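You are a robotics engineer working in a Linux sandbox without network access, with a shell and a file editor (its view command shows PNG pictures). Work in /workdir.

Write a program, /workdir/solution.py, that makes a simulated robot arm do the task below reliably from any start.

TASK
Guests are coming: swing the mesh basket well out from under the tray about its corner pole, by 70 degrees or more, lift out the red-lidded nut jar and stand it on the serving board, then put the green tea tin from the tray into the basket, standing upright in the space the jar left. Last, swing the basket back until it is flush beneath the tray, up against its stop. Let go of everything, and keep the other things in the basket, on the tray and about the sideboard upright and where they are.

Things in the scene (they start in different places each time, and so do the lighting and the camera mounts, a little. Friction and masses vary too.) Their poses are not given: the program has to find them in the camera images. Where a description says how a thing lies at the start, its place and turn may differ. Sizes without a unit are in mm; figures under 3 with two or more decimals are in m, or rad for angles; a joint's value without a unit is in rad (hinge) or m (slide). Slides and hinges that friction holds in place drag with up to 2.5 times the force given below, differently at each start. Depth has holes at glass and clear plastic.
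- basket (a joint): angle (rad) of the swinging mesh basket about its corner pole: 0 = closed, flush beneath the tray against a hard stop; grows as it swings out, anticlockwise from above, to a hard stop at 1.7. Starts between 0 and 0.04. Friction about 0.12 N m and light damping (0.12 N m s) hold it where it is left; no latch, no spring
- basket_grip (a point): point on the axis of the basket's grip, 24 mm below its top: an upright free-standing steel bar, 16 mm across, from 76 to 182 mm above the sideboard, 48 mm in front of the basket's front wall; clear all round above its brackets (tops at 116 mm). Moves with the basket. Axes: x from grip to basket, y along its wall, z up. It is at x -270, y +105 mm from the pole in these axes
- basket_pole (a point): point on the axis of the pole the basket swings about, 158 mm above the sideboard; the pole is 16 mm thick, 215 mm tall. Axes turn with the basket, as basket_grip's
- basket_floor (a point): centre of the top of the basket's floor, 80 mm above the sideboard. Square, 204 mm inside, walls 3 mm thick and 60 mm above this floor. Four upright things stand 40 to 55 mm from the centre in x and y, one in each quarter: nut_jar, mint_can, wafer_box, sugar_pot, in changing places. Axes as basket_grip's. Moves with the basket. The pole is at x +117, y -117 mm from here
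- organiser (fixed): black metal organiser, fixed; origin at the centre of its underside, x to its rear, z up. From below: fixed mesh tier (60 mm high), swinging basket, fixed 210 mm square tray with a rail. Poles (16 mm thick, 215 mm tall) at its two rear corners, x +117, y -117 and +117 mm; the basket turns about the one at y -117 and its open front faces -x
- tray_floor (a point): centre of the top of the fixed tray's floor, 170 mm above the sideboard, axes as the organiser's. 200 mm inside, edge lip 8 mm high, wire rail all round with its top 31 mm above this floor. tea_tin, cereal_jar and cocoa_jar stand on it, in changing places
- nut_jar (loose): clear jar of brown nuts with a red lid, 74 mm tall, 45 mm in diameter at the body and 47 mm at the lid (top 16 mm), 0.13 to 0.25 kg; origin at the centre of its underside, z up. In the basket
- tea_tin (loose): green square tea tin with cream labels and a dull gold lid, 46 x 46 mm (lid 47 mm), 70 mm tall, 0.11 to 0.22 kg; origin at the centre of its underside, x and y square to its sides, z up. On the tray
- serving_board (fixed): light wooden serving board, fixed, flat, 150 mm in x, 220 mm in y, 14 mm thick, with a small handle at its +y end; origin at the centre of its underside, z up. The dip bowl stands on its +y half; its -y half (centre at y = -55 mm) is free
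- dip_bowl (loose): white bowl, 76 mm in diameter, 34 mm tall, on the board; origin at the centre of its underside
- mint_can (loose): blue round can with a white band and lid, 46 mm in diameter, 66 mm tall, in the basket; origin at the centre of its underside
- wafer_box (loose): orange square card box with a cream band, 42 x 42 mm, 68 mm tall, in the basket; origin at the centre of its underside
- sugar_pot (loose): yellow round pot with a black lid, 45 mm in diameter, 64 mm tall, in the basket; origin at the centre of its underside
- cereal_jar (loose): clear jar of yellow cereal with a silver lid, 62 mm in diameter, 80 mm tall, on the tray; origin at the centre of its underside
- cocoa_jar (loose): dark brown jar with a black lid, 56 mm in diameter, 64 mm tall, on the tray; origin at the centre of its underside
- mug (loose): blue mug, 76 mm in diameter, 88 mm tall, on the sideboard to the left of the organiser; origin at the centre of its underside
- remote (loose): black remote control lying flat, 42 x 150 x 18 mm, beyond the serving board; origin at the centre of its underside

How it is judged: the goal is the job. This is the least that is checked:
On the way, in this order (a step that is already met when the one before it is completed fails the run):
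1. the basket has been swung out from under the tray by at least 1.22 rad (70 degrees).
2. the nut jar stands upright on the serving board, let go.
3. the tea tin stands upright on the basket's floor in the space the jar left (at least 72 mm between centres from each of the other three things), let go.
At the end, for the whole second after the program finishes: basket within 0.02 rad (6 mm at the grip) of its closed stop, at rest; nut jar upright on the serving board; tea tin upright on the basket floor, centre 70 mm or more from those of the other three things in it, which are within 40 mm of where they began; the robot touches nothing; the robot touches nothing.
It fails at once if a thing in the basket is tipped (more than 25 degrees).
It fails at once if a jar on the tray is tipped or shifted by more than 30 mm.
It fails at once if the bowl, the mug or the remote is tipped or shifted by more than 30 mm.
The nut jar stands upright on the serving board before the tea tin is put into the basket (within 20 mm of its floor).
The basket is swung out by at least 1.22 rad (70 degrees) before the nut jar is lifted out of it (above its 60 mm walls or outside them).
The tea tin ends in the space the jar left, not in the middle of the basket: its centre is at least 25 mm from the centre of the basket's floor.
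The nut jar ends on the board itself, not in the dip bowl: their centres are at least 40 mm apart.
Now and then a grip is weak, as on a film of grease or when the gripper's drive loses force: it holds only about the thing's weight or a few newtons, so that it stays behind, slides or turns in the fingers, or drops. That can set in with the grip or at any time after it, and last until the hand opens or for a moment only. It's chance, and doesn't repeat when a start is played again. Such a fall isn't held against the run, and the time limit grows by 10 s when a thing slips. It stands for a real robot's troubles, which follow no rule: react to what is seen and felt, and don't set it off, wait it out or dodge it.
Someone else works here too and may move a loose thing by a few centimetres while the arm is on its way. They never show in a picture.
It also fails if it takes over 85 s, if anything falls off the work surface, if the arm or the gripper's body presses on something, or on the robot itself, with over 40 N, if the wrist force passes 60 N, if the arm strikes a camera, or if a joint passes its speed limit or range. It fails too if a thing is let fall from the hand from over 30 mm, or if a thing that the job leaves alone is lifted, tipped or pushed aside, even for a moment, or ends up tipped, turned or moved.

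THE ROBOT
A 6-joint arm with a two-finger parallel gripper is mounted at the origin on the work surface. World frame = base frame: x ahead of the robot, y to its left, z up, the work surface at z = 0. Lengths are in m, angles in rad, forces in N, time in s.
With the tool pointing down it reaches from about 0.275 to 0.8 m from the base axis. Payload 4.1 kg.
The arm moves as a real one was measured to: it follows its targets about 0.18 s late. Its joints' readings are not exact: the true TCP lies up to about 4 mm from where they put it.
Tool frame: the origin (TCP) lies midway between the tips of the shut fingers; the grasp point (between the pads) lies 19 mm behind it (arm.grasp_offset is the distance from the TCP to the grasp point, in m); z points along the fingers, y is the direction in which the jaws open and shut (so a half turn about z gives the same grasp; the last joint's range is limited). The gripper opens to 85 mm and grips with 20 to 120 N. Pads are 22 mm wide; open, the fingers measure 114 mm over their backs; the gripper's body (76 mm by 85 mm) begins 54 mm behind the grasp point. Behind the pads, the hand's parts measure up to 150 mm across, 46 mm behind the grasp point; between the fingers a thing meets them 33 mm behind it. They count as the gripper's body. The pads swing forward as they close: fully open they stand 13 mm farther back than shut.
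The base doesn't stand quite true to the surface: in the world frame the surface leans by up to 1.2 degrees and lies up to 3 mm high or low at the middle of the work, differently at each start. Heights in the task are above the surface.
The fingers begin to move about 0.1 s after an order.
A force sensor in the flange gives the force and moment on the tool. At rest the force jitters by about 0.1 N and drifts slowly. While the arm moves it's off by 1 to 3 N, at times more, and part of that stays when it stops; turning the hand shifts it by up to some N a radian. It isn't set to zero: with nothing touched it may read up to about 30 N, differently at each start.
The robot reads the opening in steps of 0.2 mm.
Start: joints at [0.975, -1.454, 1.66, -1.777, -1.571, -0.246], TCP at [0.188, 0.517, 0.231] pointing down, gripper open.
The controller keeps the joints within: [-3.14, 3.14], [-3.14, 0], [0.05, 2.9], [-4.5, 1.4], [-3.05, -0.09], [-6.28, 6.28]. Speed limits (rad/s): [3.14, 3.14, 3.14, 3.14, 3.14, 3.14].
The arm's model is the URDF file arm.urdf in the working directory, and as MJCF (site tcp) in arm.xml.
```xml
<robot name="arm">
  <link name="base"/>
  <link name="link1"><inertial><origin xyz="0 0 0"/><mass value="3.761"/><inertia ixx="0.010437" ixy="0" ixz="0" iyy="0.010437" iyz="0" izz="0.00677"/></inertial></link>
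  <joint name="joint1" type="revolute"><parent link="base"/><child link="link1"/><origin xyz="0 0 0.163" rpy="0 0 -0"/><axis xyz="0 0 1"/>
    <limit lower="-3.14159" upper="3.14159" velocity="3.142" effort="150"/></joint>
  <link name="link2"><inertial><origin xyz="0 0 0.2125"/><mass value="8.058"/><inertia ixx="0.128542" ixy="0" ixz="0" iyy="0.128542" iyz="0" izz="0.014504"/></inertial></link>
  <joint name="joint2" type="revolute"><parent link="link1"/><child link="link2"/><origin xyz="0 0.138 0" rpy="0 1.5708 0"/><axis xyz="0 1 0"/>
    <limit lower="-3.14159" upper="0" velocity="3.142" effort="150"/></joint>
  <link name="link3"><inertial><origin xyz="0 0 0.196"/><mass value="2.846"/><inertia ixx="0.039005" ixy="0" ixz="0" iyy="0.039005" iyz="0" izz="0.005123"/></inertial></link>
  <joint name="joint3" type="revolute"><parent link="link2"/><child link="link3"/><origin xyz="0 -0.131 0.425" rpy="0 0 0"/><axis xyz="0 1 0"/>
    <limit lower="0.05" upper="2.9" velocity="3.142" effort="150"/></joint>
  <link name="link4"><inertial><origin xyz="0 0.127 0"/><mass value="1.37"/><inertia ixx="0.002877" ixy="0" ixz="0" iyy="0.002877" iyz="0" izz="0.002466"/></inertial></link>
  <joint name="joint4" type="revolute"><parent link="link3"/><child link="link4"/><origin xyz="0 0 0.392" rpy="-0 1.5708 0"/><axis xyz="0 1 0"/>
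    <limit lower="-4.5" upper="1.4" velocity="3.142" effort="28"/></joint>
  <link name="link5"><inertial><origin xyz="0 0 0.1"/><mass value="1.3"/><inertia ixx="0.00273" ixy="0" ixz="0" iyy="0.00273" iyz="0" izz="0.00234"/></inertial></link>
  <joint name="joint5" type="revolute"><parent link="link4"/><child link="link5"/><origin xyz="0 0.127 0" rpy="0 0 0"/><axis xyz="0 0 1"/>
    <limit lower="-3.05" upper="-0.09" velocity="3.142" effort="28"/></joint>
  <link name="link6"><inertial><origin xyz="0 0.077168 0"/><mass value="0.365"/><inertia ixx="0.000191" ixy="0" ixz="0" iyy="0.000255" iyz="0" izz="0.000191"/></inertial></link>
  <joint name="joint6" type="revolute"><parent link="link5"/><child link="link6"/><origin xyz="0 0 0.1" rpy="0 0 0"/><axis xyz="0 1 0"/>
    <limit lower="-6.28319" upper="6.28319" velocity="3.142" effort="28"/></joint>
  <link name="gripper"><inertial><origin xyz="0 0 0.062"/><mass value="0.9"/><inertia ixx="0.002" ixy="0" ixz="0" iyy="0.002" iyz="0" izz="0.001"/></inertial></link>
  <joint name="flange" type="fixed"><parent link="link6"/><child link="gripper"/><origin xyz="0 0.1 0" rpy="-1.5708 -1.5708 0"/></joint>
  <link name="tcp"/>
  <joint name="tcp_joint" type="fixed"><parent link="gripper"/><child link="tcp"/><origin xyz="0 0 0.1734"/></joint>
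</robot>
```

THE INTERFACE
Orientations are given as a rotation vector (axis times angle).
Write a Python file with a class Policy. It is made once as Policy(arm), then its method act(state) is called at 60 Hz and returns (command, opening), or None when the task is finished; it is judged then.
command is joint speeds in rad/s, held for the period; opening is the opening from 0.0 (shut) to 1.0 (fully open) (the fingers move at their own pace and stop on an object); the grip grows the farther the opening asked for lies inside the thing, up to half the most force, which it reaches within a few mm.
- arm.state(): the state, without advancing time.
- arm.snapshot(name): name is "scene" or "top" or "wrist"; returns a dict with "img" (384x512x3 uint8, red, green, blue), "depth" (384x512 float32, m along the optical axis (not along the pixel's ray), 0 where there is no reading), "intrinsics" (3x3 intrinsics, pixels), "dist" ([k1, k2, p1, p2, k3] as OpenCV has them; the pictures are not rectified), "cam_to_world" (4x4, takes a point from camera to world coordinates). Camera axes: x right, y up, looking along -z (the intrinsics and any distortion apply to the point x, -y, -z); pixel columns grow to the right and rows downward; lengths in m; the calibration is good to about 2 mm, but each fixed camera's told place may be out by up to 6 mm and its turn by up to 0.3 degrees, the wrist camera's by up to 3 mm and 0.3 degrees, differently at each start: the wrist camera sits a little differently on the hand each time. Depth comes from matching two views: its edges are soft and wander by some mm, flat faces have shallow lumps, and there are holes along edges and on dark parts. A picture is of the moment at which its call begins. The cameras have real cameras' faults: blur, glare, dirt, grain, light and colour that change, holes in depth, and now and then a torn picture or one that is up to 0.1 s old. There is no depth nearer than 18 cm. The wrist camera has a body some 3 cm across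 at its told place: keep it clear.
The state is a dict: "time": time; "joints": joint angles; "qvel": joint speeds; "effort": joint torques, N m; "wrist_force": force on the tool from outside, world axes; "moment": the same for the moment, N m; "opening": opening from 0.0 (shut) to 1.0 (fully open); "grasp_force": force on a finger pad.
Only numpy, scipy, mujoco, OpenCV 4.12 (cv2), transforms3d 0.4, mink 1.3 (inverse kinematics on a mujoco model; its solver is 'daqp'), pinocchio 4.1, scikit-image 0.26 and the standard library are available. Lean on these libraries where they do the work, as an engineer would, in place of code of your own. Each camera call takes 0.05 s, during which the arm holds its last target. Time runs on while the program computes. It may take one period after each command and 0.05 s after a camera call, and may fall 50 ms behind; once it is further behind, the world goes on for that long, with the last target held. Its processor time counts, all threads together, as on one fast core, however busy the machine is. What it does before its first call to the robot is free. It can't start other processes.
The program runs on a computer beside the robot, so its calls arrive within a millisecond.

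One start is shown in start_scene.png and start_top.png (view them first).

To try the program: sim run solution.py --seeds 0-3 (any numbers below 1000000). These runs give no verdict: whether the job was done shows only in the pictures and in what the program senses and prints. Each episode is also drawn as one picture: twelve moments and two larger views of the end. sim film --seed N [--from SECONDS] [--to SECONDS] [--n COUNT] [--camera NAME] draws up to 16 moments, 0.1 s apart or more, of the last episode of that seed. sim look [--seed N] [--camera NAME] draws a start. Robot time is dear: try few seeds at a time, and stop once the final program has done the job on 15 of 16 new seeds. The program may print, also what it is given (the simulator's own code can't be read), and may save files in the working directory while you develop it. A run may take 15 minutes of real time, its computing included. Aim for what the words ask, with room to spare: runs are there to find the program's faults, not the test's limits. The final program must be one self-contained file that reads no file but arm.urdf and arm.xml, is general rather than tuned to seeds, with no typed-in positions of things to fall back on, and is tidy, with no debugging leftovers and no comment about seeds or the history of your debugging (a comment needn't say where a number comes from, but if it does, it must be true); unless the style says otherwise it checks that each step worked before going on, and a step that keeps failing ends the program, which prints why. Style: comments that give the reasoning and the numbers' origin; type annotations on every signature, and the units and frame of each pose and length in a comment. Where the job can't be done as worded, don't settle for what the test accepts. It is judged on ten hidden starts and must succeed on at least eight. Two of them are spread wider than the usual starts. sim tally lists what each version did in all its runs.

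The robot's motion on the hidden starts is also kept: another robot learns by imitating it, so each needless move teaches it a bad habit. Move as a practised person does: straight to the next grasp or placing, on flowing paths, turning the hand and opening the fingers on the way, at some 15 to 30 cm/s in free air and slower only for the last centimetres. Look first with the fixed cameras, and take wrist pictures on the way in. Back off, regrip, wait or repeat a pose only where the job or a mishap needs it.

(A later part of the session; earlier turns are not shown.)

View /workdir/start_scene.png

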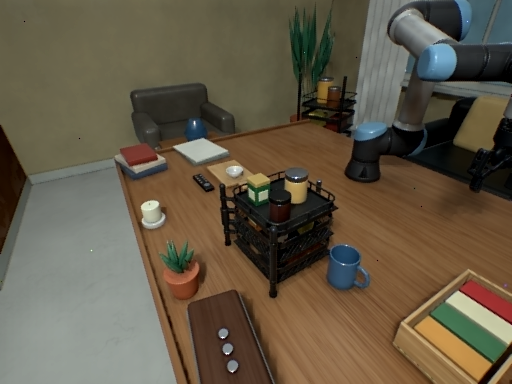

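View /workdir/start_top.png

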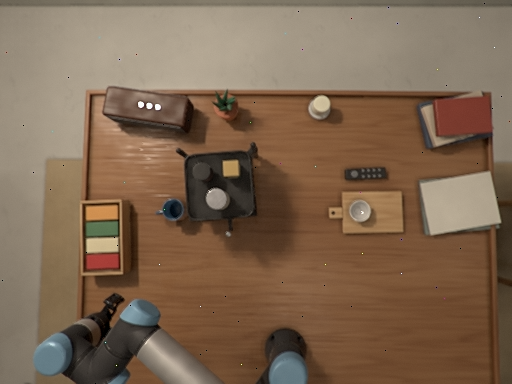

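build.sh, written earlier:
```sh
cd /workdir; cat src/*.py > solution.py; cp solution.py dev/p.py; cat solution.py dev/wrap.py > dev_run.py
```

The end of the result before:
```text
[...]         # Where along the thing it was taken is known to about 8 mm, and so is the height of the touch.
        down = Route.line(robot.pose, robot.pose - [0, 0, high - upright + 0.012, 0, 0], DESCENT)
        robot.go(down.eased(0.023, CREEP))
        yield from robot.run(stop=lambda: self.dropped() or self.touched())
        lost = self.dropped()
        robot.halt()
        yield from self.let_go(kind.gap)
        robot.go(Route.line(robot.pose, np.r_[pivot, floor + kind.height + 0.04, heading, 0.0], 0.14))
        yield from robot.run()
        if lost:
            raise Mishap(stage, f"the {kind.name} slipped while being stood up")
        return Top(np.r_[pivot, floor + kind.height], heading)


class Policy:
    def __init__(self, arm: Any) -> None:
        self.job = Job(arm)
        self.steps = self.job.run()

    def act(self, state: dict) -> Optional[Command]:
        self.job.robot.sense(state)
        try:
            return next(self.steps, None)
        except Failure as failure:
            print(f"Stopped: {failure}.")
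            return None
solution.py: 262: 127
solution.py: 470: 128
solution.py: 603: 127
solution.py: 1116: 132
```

```bash
cd /workdir; PYTHONPATH=dev python - <<'E'
from sub import *
sub('src/b_see.py',
('''    angles = np.arange(0.0, 1.71, 0.02)
    scores = [votes[within(points, organiser.on_basket(FLOOR_FROM_POLE, angle), organiser.yaw + angle, (TRAY_HALF,) * 2)].sum()
''','''    angles, half = np.arange(0.0, 1.71, 0.02), (BASKET_HALF + 0.003,) * 2  # over its 3 mm walls
    scores = [votes[within(points, organiser.on_basket(FLOOR_FROM_POLE, angle), organiser.yaw + angle, half)].sum()
'''),
('''about `top` high, within `reach` of `guess`."""''','''about `top` (m) high, within `reach` (m) of `guess`."""'''),
("    points = view.points[view.near(guess, reach) & (np.abs(view.height - top) < 0.02)]\n    if len(points) < 4:\n        return None\n    summit = np.percentile(points[:, 2], 85)\n    cap = points[points[:, 2] > summit - 0.008]\n",
 "    points = view.points[view.near(guess, reach) & (np.abs(view.height - top) < 0.02)]\n    if len(points) < 4:\n        return None\n    summit = np.percentile(points[:, 2], 85)\n    cap = points[points[:, 2] > summit - 0.008]  # lower down only the side facing the camera is seen\n"))
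sub('src/bb_things.py',
('''        return np.select([self.over_tray(points, TRAY_HALF), self.over_basket(points, TRAY_HALF), self.over_board(points, 0.0)],
                         [TRAY_FLOOR, BASKET_FLOOR, BOARD_TOP], 0.0)
''','''        over = [self.over_tray(points, TRAY_HALF), self.over_basket(points, TRAY_HALF), self.over_board(points, 0.0)]
        return np.select(over, [TRAY_FLOOR, BASKET_FLOOR, BOARD_TOP], 0.0)
'''),
('''        organiser = self.organiser
        return np.vstack([self.round_posts(without), fence(organiser.centre, organiser.yaw, TRAY_HALF, TRAY_RAIL),
                          fence(self.in_basket(np.zeros(2))[:2], organiser.yaw + self.angle, BASKET_HALF + 0.002, BASKET_RIM)])
''','''        organiser, basket = self.organiser, self.in_basket(np.zeros(2))[:2]
        return np.vstack([self.round_posts(without), fence(organiser.centre, organiser.yaw, TRAY_HALF, TRAY_RAIL),
                          fence(basket, organiser.yaw + self.angle, BASKET_HALF + 0.002, BASKET_RIM)])
'''),
("the rest below 0. Glare can whiten\n    either,","the rest about 0 or less. Glare can\n    whiten either,"),
('''    def over_basket(self, points: Array, half: float) -> Array:
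''','''    def over_basket(self, points: Array, half: float) -> Array:
        """Which `points` lie within `half` (m) of the basket's centre along both its axes."""
'''),
('''    def over_tray(self, points: Array, half: float) -> Array:
''','''    def over_tray(self, points: Array, half: float) -> Array:
        """Which `points` lie within `half` (m) of the tray's centre along both its axes."""
'''),
('''    def over_board(self, points: Array, margin: float) -> Array:
''','''    def over_board(self, points: Array, margin: float) -> Array:
        """Which `points` lie over the board, at least `margin` (m) from its edges."""
'''),
('''    def basket_tops(self, view: View) -> list[Top]:
''','''    def basket_tops(self, view: View) -> list[Top]:
        """The lids in the open basket, which are 144 to 154 mm high; 8 mm along the walls are left out."""
'''))
sub('src/d_job.py',
('''            raise Mishap(STAGE_OF[kind], f"the grip on the {kind.name} reads {robot.width * 1000:.0f} mm and {robot.squeeze:.0f} N")
''','''            reading = f"{robot.width * 1000:.0f} mm and {robot.squeeze:.0f} N"
            raise Mishap(STAGE_OF[kind], f"the grip on the {kind.name} reads {reading}")
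'''),
('''    def grasp_pose(self, kind: Kind, top: Top) -> Array:
''','''    def grasp_pose(self, kind: Kind, top: Top) -> Array:
        """The hand pose for grasping `kind` at `top`, which is noted as the thing's place."""
'''))
sub('src/c_move.py',("peak at 1 to 2 N for each mm/s, and the wrist's limit","peak at some 1 to 2 N per mm/s; the wrist's limit"),
("        return cls.through(np.linspace(start, end, 80)",'        """Straight from hand pose `start` to `end` at up to `speed` (m/s)."""\n        return cls.through(np.linspace(start, end, 80)'),
("        return np.array([np.interp(along",'        """The hand pose `along` (m) from the start."""\n        return np.array([np.interp(along'))
E
export LC_ALL=C; bash build.sh; wc -l solution.py; sim run solution.py --seeds 100-107
```

```text
1359 solution.py
seed 100: ran (26.51 s, 0.11 s of it while the program computed)
  peaks (forces smoothed over 0.04 s; joint_speed as a share of its limit): {'wrist_N': 15.55, 'joint_speed': 0.47}
  printed:
    Done after 25.2 s.
seed 101: ran (26.97 s, 0.11 s of it while the program computed)
  peaks (forces smoothed over 0.04 s; joint_speed as a share of its limit): {'wrist_N': 16.45, 'joint_speed': 0.53}
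  printed:
    Done after 25.6 s.
seed 102: ran (25.77 s, 0.11 s of it while the program computed)
  peaks (forces smoothed over 0.04 s; joint_speed as a share of its limit): {'wrist_N': 20.9, 'joint_speed': 0.53}
  printed:
    Done after 24.4 s.
seed 103: ran (26.15 s, 0.12 s of it while the program computed)
  peaks (forces smoothed over 0.04 s; joint_speed as a share of its limit): {'wrist_N': 20.02, 'joint_speed': 0.56}
  printed:
    Done after 24.8 s.
seed 104: ran (25.78 s, 0.1 s of it while the program computed)
  peaks (forces smoothed over 0.04 s; joint_speed as a share of its limit): {'wrist_N': 19.16, 'joint_speed': 0.51}
  printed:
    Done after 24.4 s.
seed 105: ran (26.67 s, 0.1 s of it while the program computed)
  peaks (forces smoothed over 0.04 s; joint_speed as a share of its limit): {'wrist_N': 22.56, 'joint_speed': 0.54}
  printed:
    Done after 25.3 s.
seed 106: ran (27.93 s, 0.1 s of it while the program computed)
  peaks (forces smoothed over 0.04 s; joint_speed as a share of its limit): {'wrist_N': 16.48, 'joint_speed': 0.49}
  printed:
    Done after 26.6 s.
seed 107: ran (26.97 s, 0.1 s of it while the program computed)
  peaks (forces smoothed over 0.04 s; joint_speed as a share of its limit): {'wrist_N': 16.03, 'joint_speed': 0.49}
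  printed:
    Done after 25.6 s.
seed 100 drawn, picture: /workdir/pics/film_56_100.png
seed 101 drawn, picture: /workdir/pics/film_56_101.png
seed 102 drawn, picture: /workdir/pics/film_56_102.png
seed 103 drawn, picture: /workdir/pics/film_56_103.png
seed 104 drawn, picture: /workdir/pics/film_56_104.png
seed 105 drawn, picture: /workdir/pics/film_56_105.png
seed 106 drawn, picture: /workdir/pics/film_56_106.png
seed 107 drawn, picture: /workdir/pics/film_56_107.png
8 run
```

```bash
cd /workdir; sim run solution.py --seeds 108-115 | grep -v drawn; grep -o "def [a-z_]*" solution.py | sort | uniq -d; wc -l src/*; 
for s in $(seq 100 115); do sim film --seed $s --from 6.2 --to 21.2 --n 2 --camera top; done; python -c "
import cv2,glob;print(cv2.imread(glob.glob('pics/part_*_100.png')[0]).shape)"
```

```text
seed 108: ran (26.92 s, 0.14 s of it while the program computed)
  peaks (forces smoothed over 0.04 s; joint_speed as a share of its limit): {'wrist_N': 14.54, 'joint_speed': 0.48}
  printed:
    Done after 25.6 s.
seed 109: ran (26.89 s, 0.14 s of it while the program computed)
  peaks (forces smoothed over 0.04 s; joint_speed as a share of its limit): {'wrist_N': 29.61, 'joint_speed': 0.55}
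  printed:
    Done after 25.5 s.
seed 110: ran (27.4 s, 0.15 s of it while the program computed)
  peaks (forces smoothed over 0.04 s; joint_speed as a share of its limit): {'wrist_N': 16.58, 'joint_speed': 0.51}
  printed:
    Done after 26.1 s.
seed 111: ran (26.66 s, 0.14 s of it while the program computed)
  peaks (forces smoothed over 0.04 s; joint_speed as a share of its limit): {'wrist_N': 14.98, 'joint_speed': 0.49}
  printed:
    Done after 25.3 s.
seed 112: ran (31.96 s, 0.12 s of it while the program computed)
  peaks (forces smoothed over 0.04 s; joint_speed as a share of its limit): {'wrist_N': 22.54, 'joint_speed': 0.52}
  printed:
    9.9 s: the nut jar slipped at lift-off and was put back; trying again.
    12.4 s: the nut jar slipped out of the fingers; trying again.
    Done after 30.6 s.
seed 113: ran (25.25 s, 0.13 s of it while the program computed)
  peaks (forces smoothed over 0.04 s; joint_speed as a share of its limit): {'wrist_N': 16.25, 'joint_speed': 0.5}
  printed:
    Done after 23.9 s.
seed 114: ran (27.56 s, 0.14 s of it while the program computed)
  peaks (forces smoothed over 0.04 s; joint_speed as a share of its limit): {'wrist_N': 15.95, 'joint_speed': 0.5}
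  printed:
    Done after 26.2 s.
seed 115: ran (25.54 s, 0.12 s of it while the program computed)
  peaks (forces smoothed over 0.04 s; joint_speed as a share of its limit): {'wrist_N': 14.9, 'joint_speed': 0.5}
  printed:
    Done after 24.2 s.
8 run
def __init__
def run
   97 src/a_head.py
  218 src/b_see.py
  294 src/bb_things.py
  289 src/c_move.py
  461 src/d_job.py
 1359 total
picture: /workdir/pics/part_6_100.png
picture: /workdir/pics/part_7_101.png
picture: /workdir/pics/part_8_102.png
picture: /workdir/pics/part_9_103.png
picture: /workdir/pics/part_10_104.png
picture: /workdir/pics/part_11_105.png
picture: /workdir/pics/part_12_106.png
picture: /workdir/pics/part_13_107.png
picture: /workdir/pics/part_14_108.png
picture: /workdir/pics/part_15_109.png
picture: /workdir/pics/part_16_110.png
picture: /workdir/pics/part_17_111.png
picture: /workdir/pics/part_18_112.png
picture: /workdir/pics/part_19_113.png
picture: /workdir/pics/part_20_114.png
picture: /workdir/pics/part_21_115.png
(450, 1200, 3)
```

```bash
cd /workdir; sim film --seed 112 --from 6.2 --to 26.3 --n 2 --camera top; python - <<'E'
import cv2,glob,numpy as np,os
new=lambda p:cv2.imread(max(glob.glob(p),key=os.path.getmtime))
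rows=[]
for s in range(100,116):
    p=new(f'pics/part_*_{s}.png');f=new(f'pics/film_*_{s}.png')
    a=p[130:310,190:470];b=p[130:310,790:1070];top=f[675+130:675+310,790:1070];w=cv2.resize(f[675+170:675+400,120:520],(313,180))
    r=np.hstack([a,b,top,w]);r=cv2.resize(r,None,fx=1.3,fy=1.3,interpolation=cv2.INTER_CUBIC);cv2.putText(r,str(s),(5,20),0,.7,(0,255,0),2);rows.append(r)
cv2.imwrite('pics/a.png',np.vstack(rows[:8]));cv2.imwrite('pics/b.png',np.vstack(rows[8:]))
E
sim tally solution.py
```

View /workdir/pics/a.png

View /workdir/pics/b.png

```text
picture: /workdir/pics/part_22_112.png
versions 1-6: 20 runs
version 7, dev_inj.py: 4 runs, on seeds 7-10; peak wrist force 61 N, highest fall 95 mm, largest shift of a thing to be left alone 326 mm
version 8, dev_inj.py: 1 runs, on seeds 7; peak wrist force 64 N, highest fall 137 mm, largest shift of a thing to be left alone 326 mm
version 9, dev_inj.py: 2 runs, on seeds 11-12; peak wrist force 70 N, highest fall 81 mm, largest shift of a thing to be left alone 342 mm
version 10, dev_inj.py: 1 runs, on seeds 13; peak wrist force 49 N, highest fall 24 mm, largest shift of a thing to be left alone 61 mm
version 11, dev_inj.py: 1 runs, on seeds 13; peak wrist force 25 N, highest fall 21 mm, largest shift of a thing to be left alone 1 mm
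version 12, dev_inj.py: 1 runs, on seeds 11; peak wrist force 14 N, highest fall 81 mm, largest shift of a thing to be left alone 8 mm
version 13, dev_run.py: 8 runs, on seeds 20-27; peak wrist force 20 N, highest fall 0 mm, largest shift of a thing to be left alone 20 mm
version 14, dev_run.py: 4 runs, on seeds 24-25,30-31; peak wrist force 20 N, highest fall 0 mm, largest shift of a thing to be left alone 7 mm
version 15, dev_inj2.py: 2 runs, on seeds 32-33; peak wrist force 12 N, highest fall 156 mm, largest shift of a thing to be left alone 331 mm
version 16, dev_inj.py: 2 runs, on seeds 34-35; peak wrist force 66 N, highest fall 152 mm, largest shift of a thing to be left alone 332 mm
version 17, dev_inj2.py: 2 runs, on seeds 20,32; peak wrist force 31 N, highest fall 104 mm, largest shift of a thing to be left alone 6 mm
version 18, solution.py as it stands: 16 runs, on seeds 100-115; peak wrist force 30 N, highest fall 5 mm, largest shift of a thing to be left alone 9 mm
```

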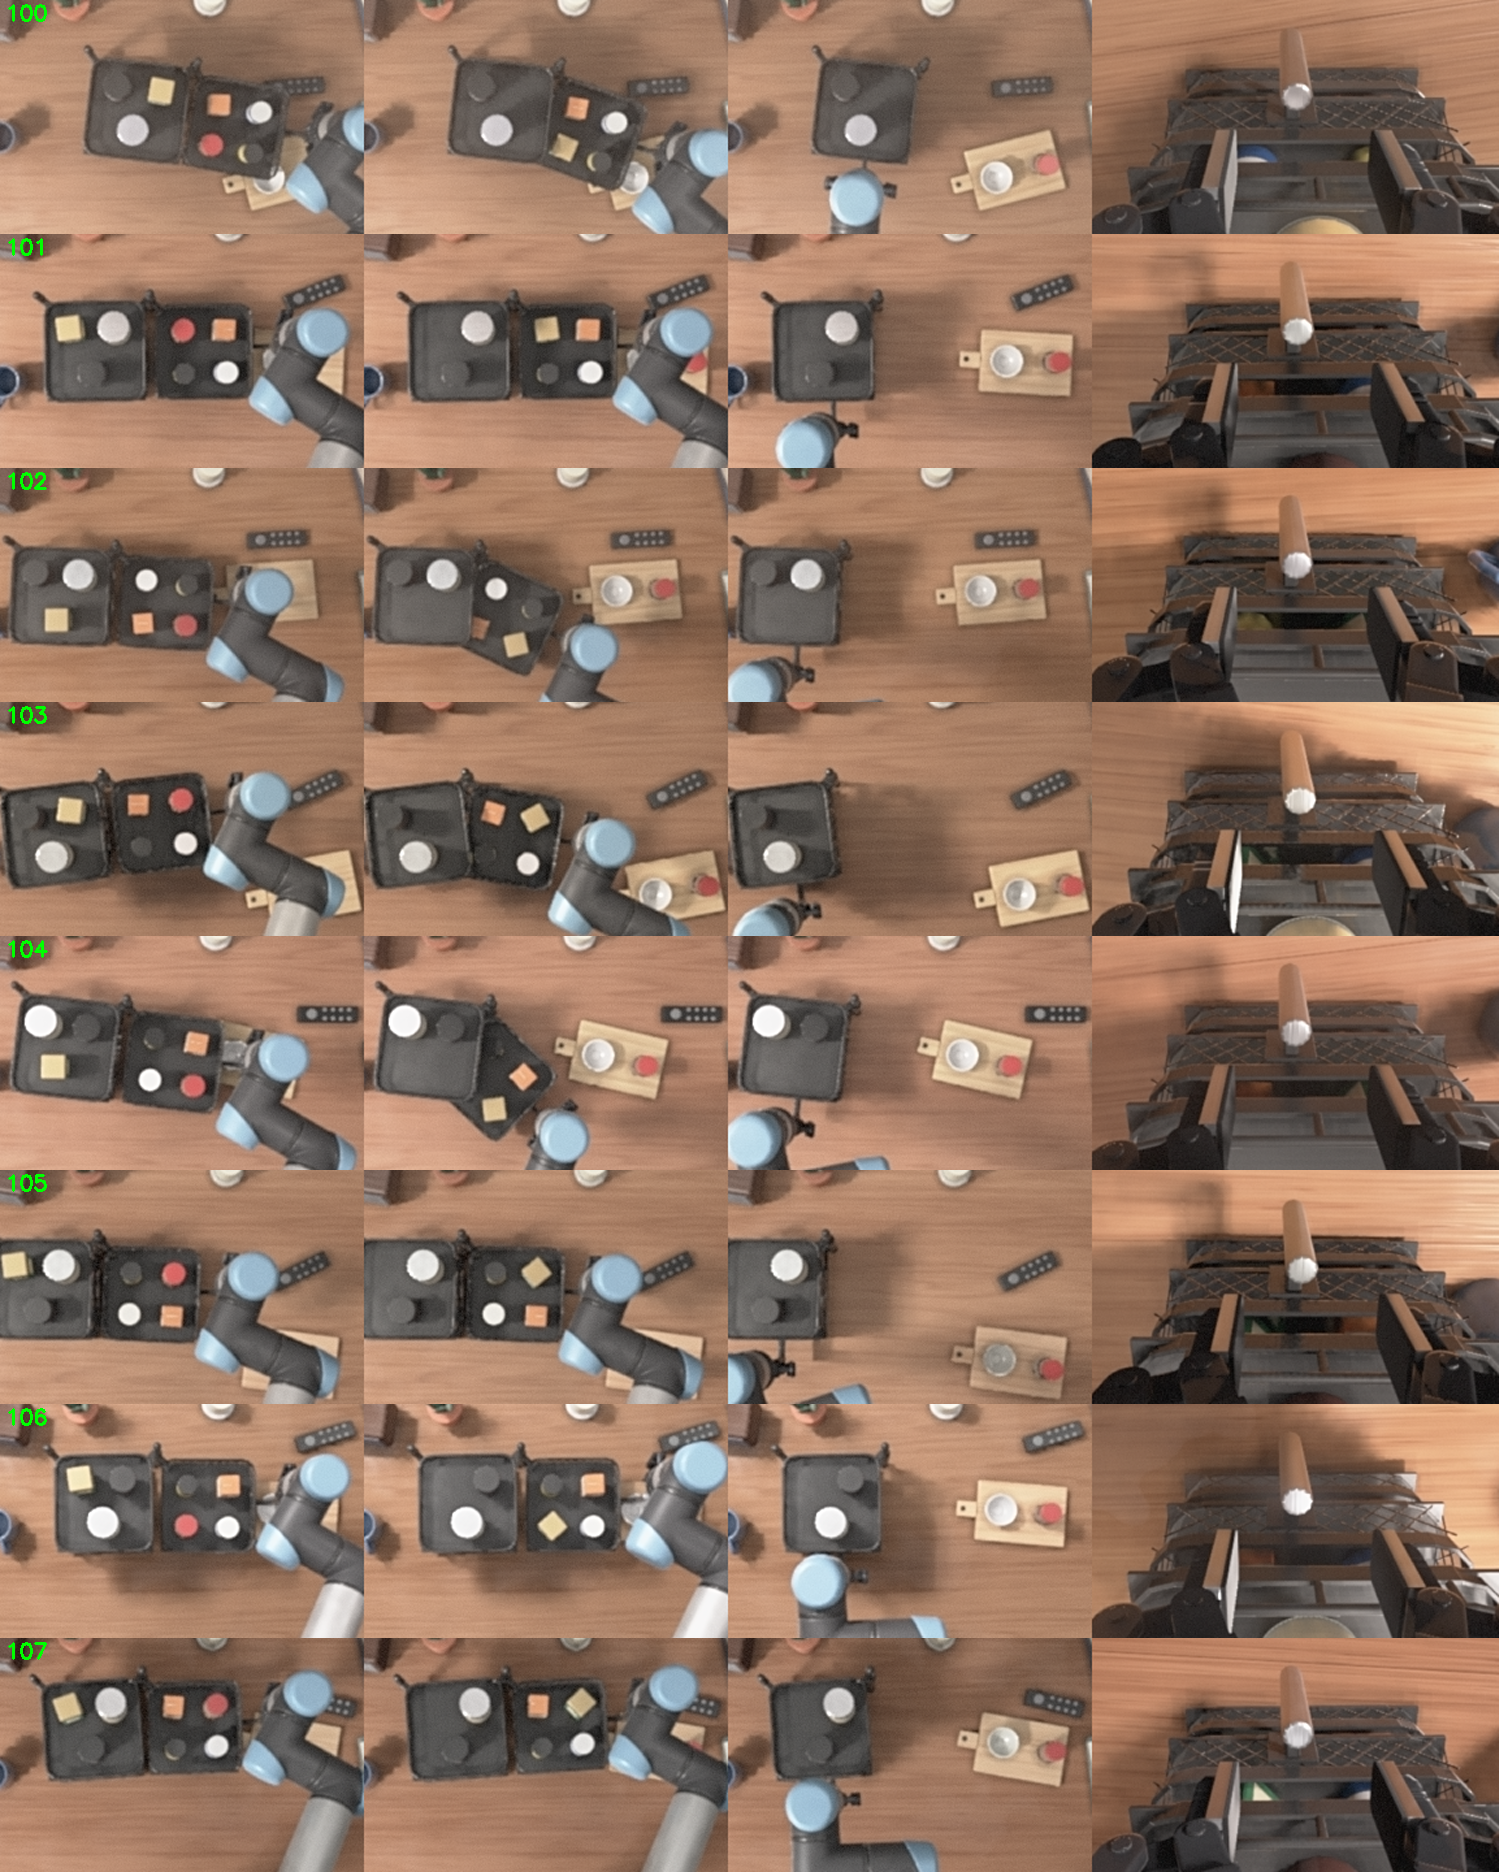

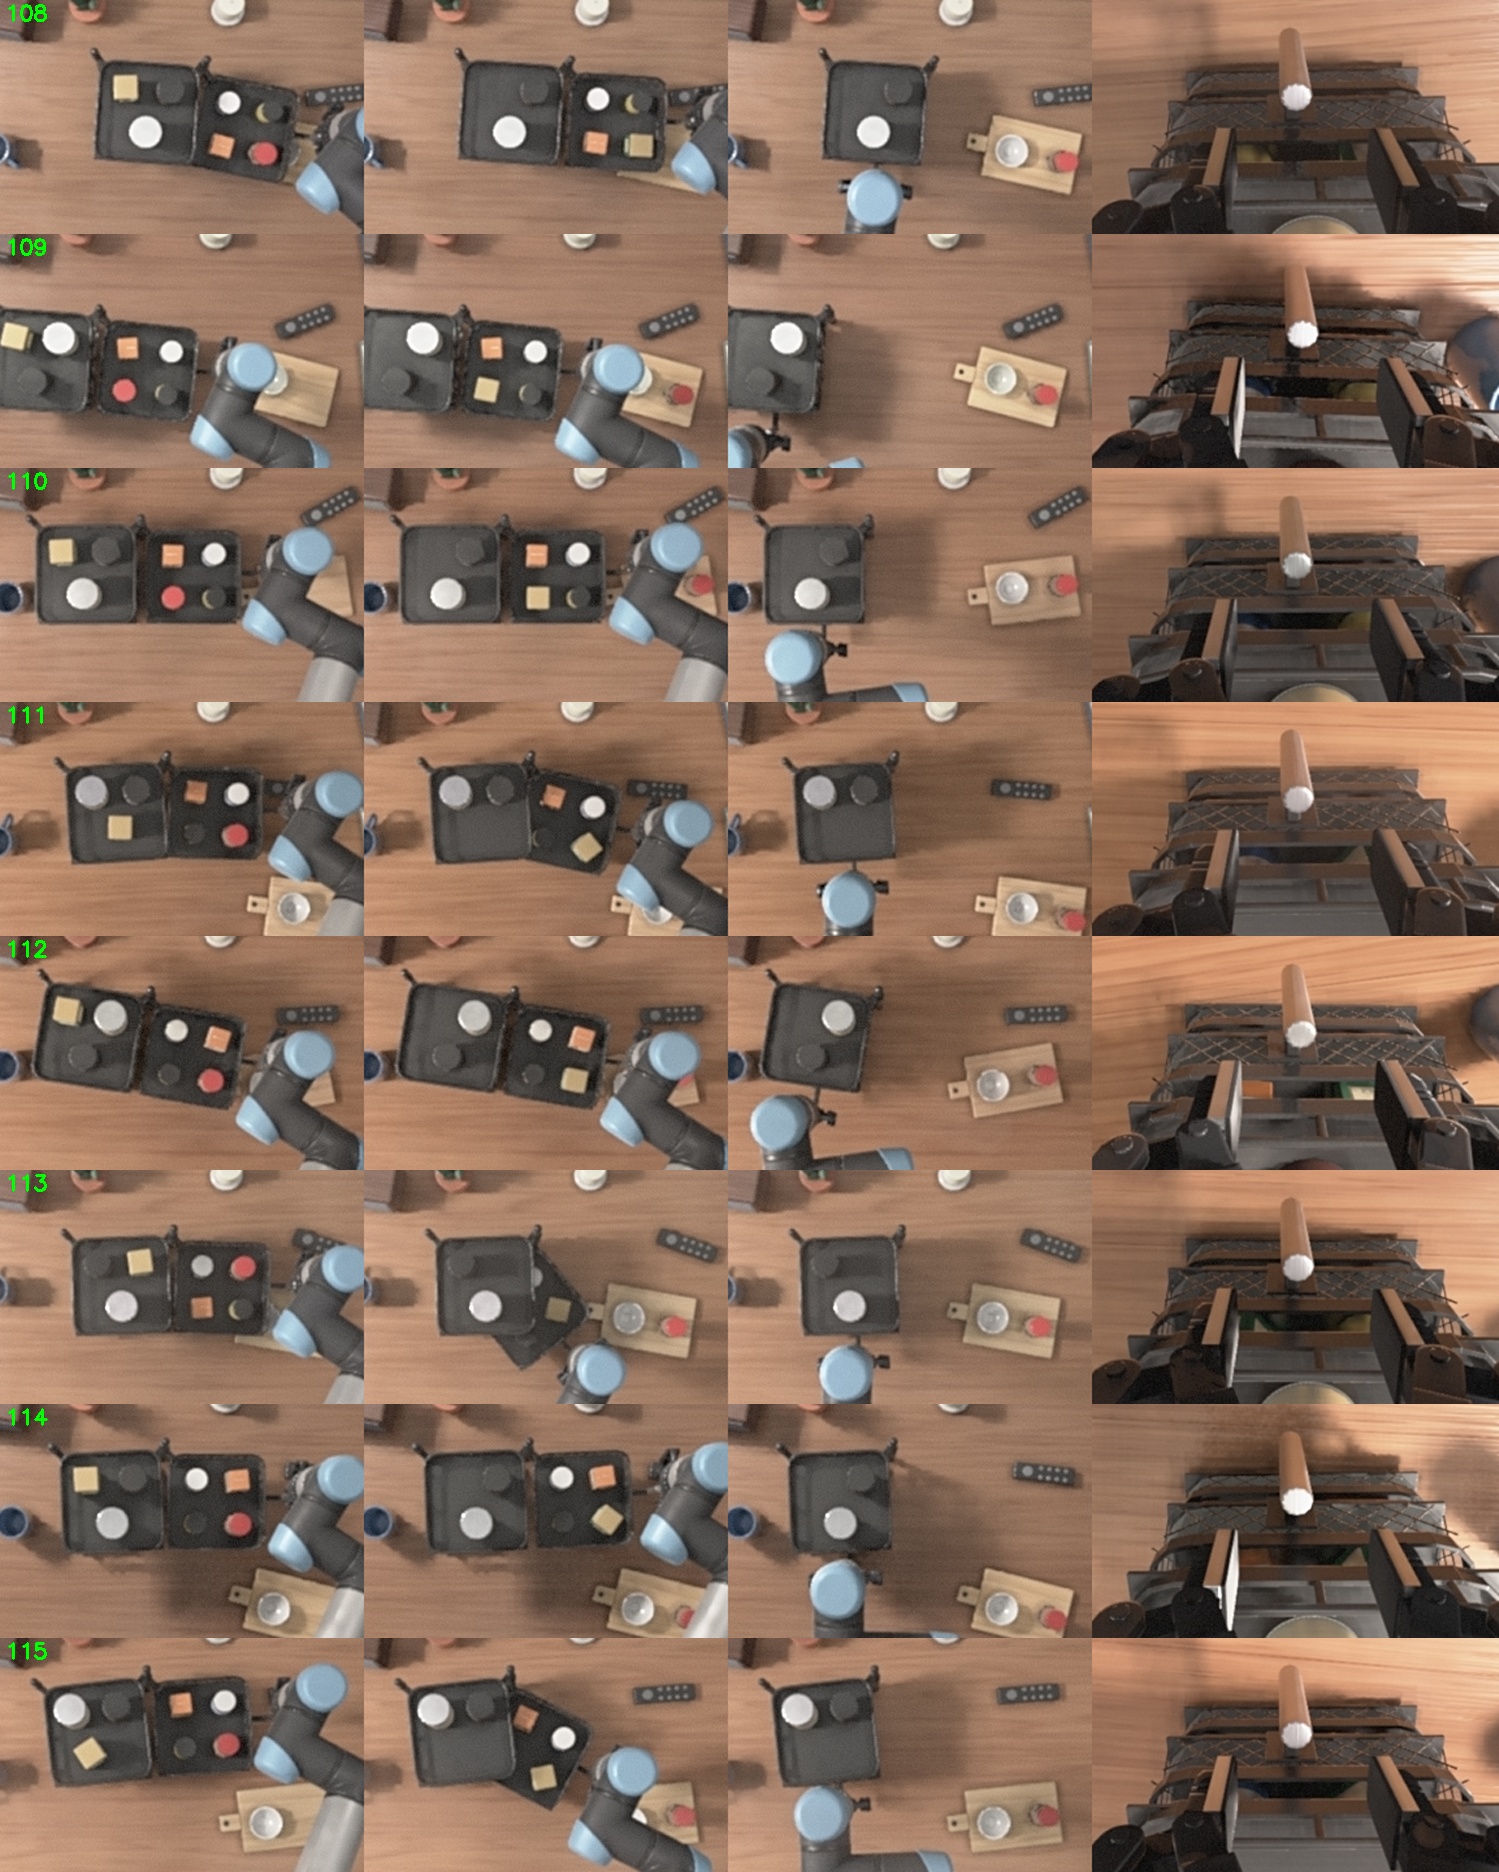

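```bash
cd /workdir; python dev/plot.py data/run_9064167863.pkl 17 24; python - <<'E'
import pickle,cv2,numpy as np
L,S=pickle.load(open('data/run_9064167863.pkl','rb'))
ims=[]
for n,st,T,x in S:
    if st['time']>12 and (n=='top' or 17<st['time']<24):
        im=x['img'][...,::-1].copy()
        if n=='top': im=cv2.resize(im[120:255,180:360],(512,384),interpolation=cv2.INTER_CUBIC)
        cv2.putText(im,'%.1f'%st['time'],(5,25),0,.8,(0,255,0),2);ims.append(im)
while len(ims)%4: ims.append(ims[0]*0)
cv2.imwrite('pics/a.png',np.vstack([np.hstack(ims[i:i+4]) for i in range(0,len(ims),4)]))
E
```

View /workdir/pics/a.png

View /workdir/pics/c.png

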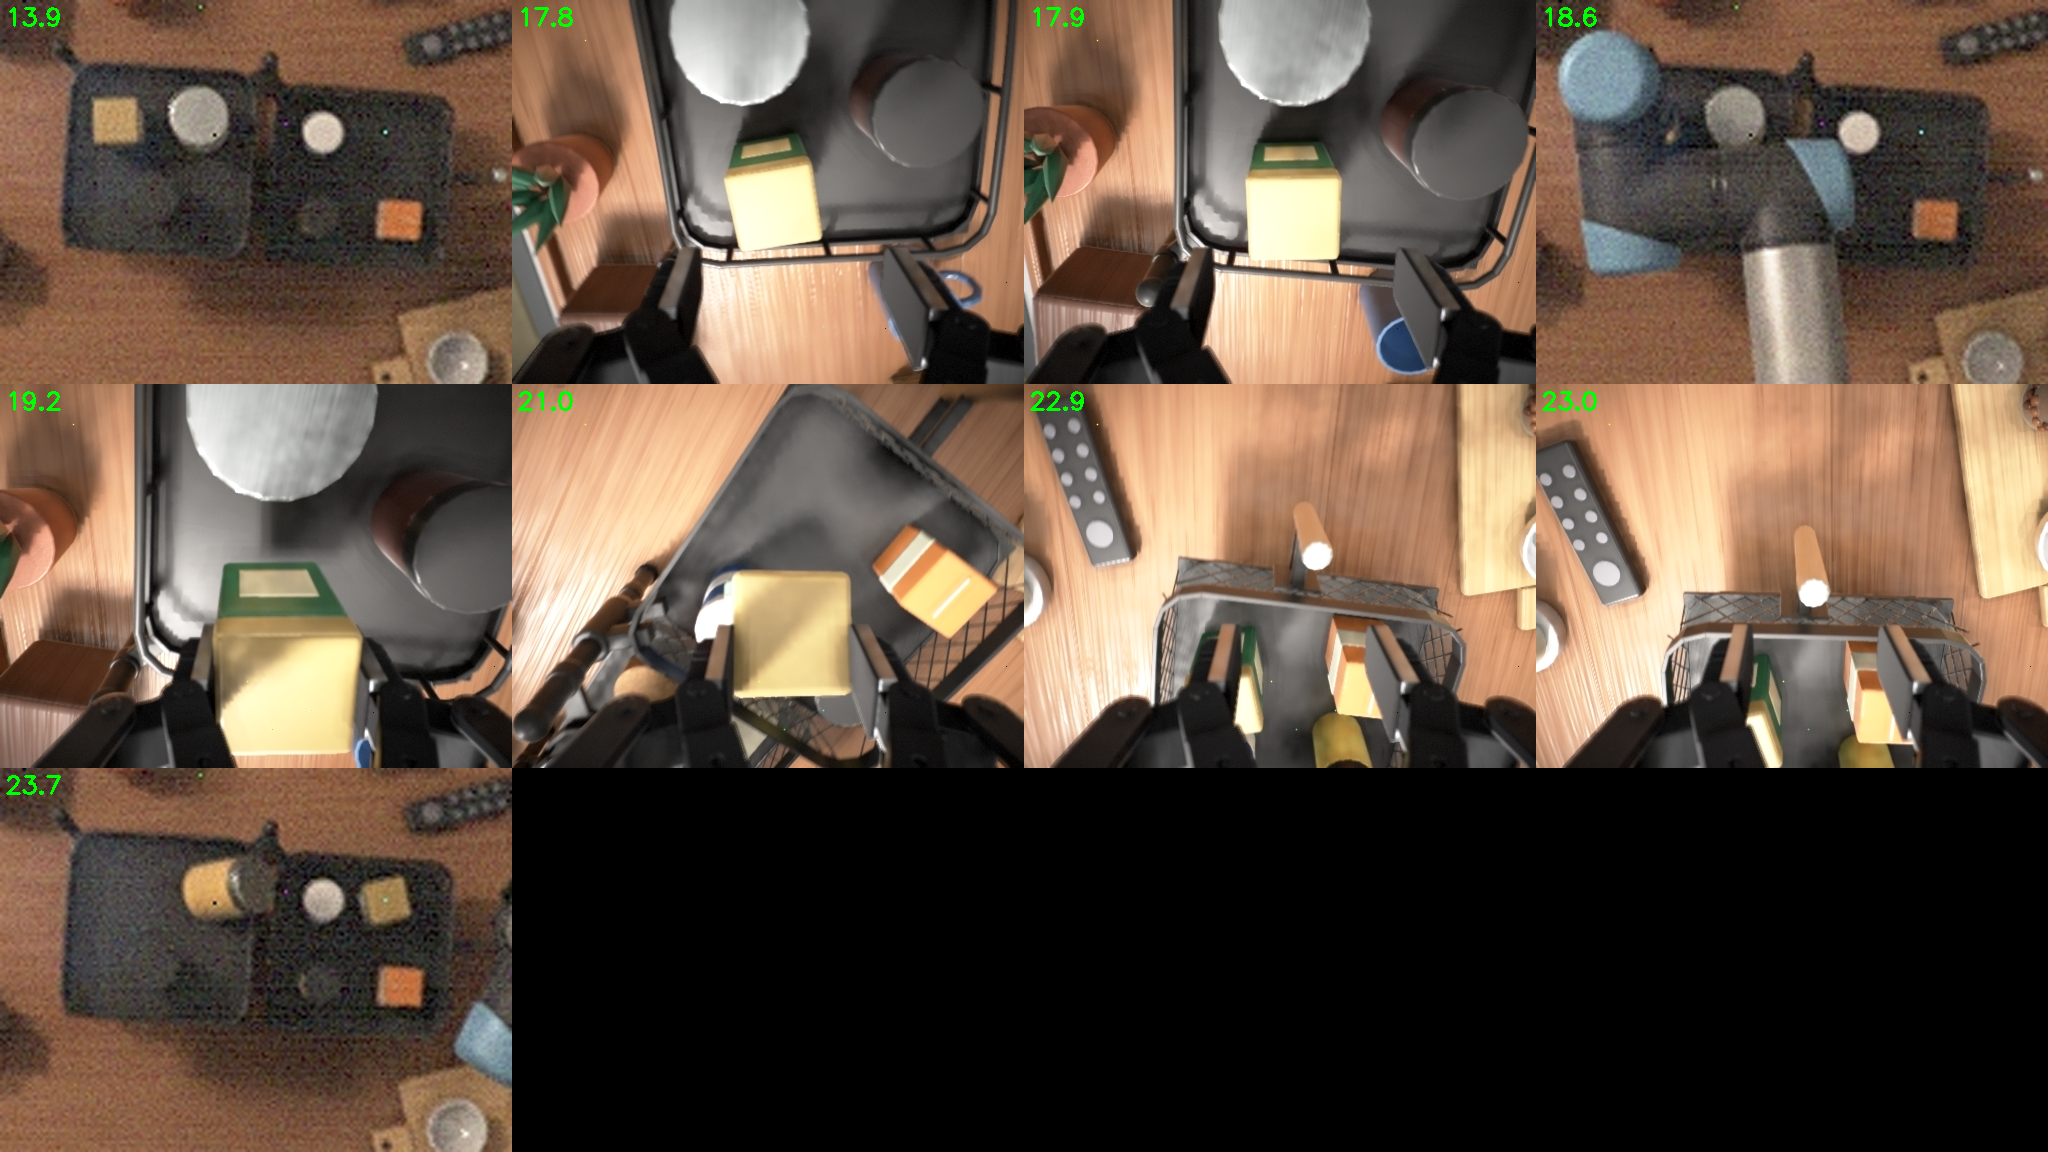

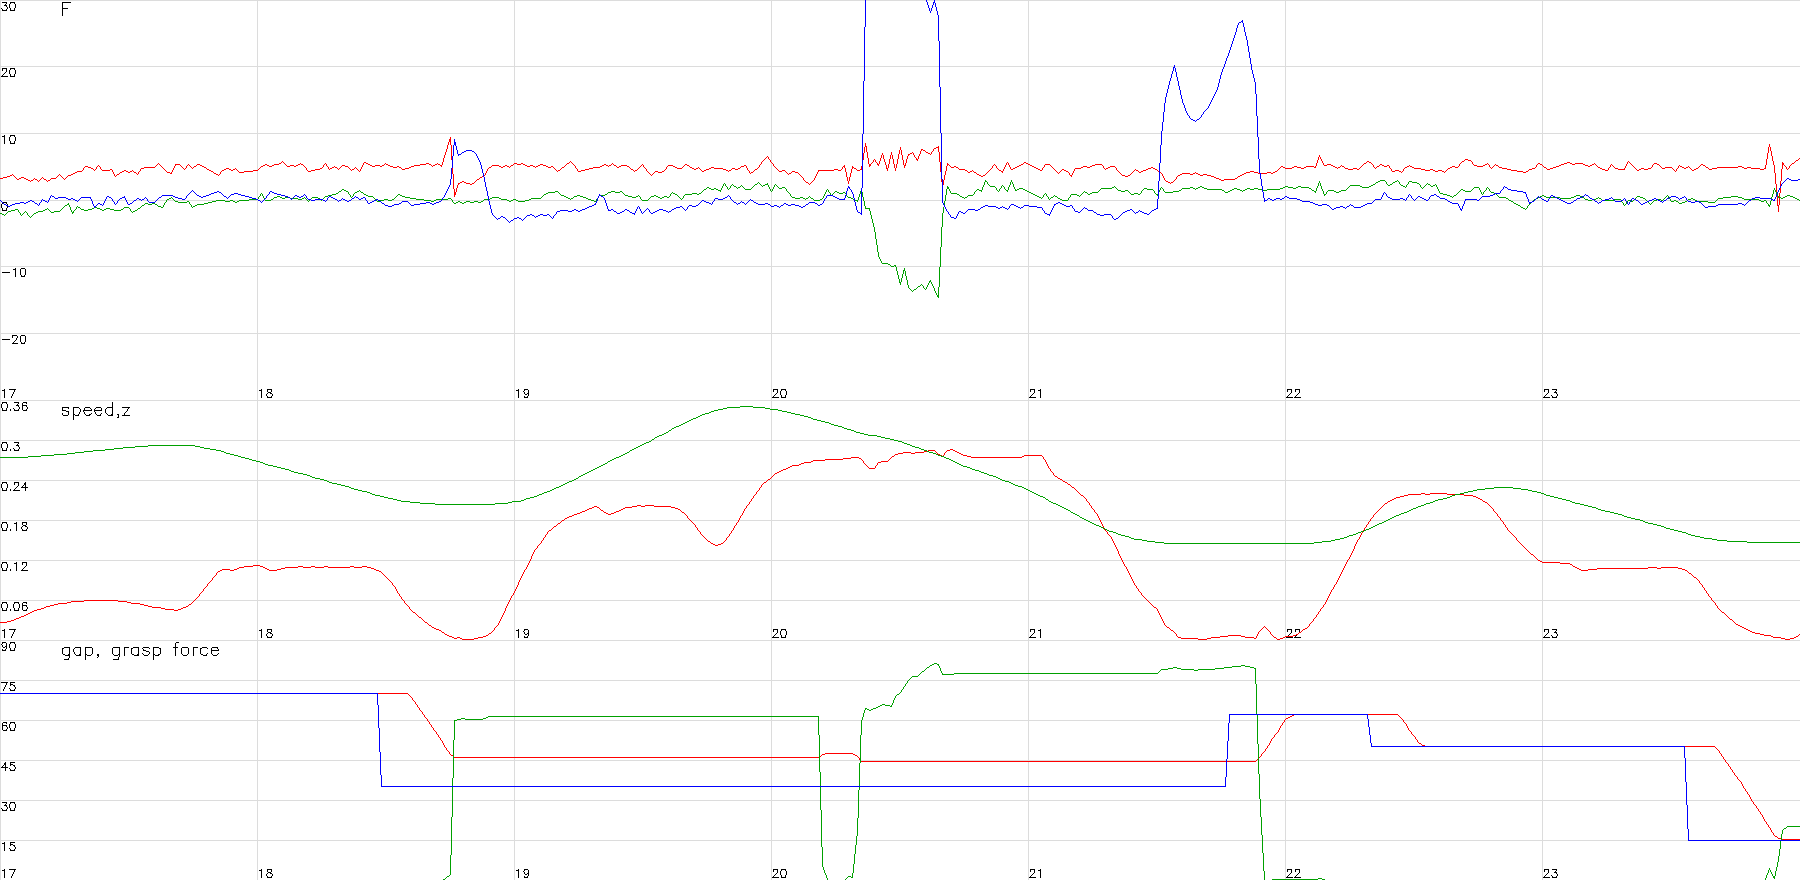

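```bash
cd /workdir && sim tally | tail -40; python -m py_compile solution.py && echo compiled; grep -n -i -E "seed|debug|TODO|open\(|np\.save|imwrite" solution.py; grep -n -E "^(import|from) " solution.py; wc -l solution.py
```

```text
versions 1-6: 20 runs
version 7, dev_inj.py: 4 runs, on seeds 7-10; peak wrist force 61 N, highest fall 95 mm, largest shift of a thing to be left alone 326 mm
version 8, dev_inj.py: 1 runs, on seeds 7; peak wrist force 64 N, highest fall 137 mm, largest shift of a thing to be left alone 326 mm
version 9, dev_inj.py: 2 runs, on seeds 11-12; peak wrist force 70 N, highest fall 81 mm, largest shift of a thing to be left alone 342 mm
version 10, dev_inj.py: 1 runs, on seeds 13; peak wrist force 49 N, highest fall 24 mm, largest shift of a thing to be left alone 61 mm
version 11, dev_inj.py: 1 runs, on seeds 13; peak wrist force 25 N, highest fall 21 mm, largest shift of a thing to be left alone 1 mm
version 12, dev_inj.py: 1 runs, on seeds 11; peak wrist force 14 N, highest fall 81 mm, largest shift of a thing to be left alone 8 mm
version 13, dev_run.py: 8 runs, on seeds 20-27; peak wrist force 20 N, highest fall 0 mm, largest shift of a thing to be left alone 20 mm
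version 14, dev_run.py: 4 runs, on seeds 24-25,30-31; peak wrist force 20 N, highest fall 0 mm, largest shift of a thing to be left alone 7 mm
version 15, dev_inj2.py: 2 runs, on seeds 32-33; peak wrist force 12 N, highest fall 156 mm, largest shift of a thing to be left alone 331 mm
version 16, dev_inj.py: 2 runs, on seeds 34-35; peak wrist force 66 N, highest fall 152 mm, largest shift of a thing to be left alone 332 mm
version 17, dev_inj2.py: 2 runs, on seeds 20,32; peak wrist force 31 N, highest fall 104 mm, largest shift of a thing to be left alone 6 mm
version 18, solution.py as it stands: 16 runs, on seeds 100-115; peak wrist force 30 N, highest fall 5 mm, largest shift of a thing to be left alone 9 mm
compiled
12:from __future__ import annotations
14:from collections import deque
15:from dataclasses import dataclass, replace
16:from enum import IntEnum
17:from typing import Any, Callable, Generator, Optional, Sequence
19:import cv2
20:import mink
21:import mujoco
22:import numpy as np
23:from scipy.optimize import least_squares, linear_sum_assignment
24:from scipy.spatial.transform import Rotation
1359 solution.py
```

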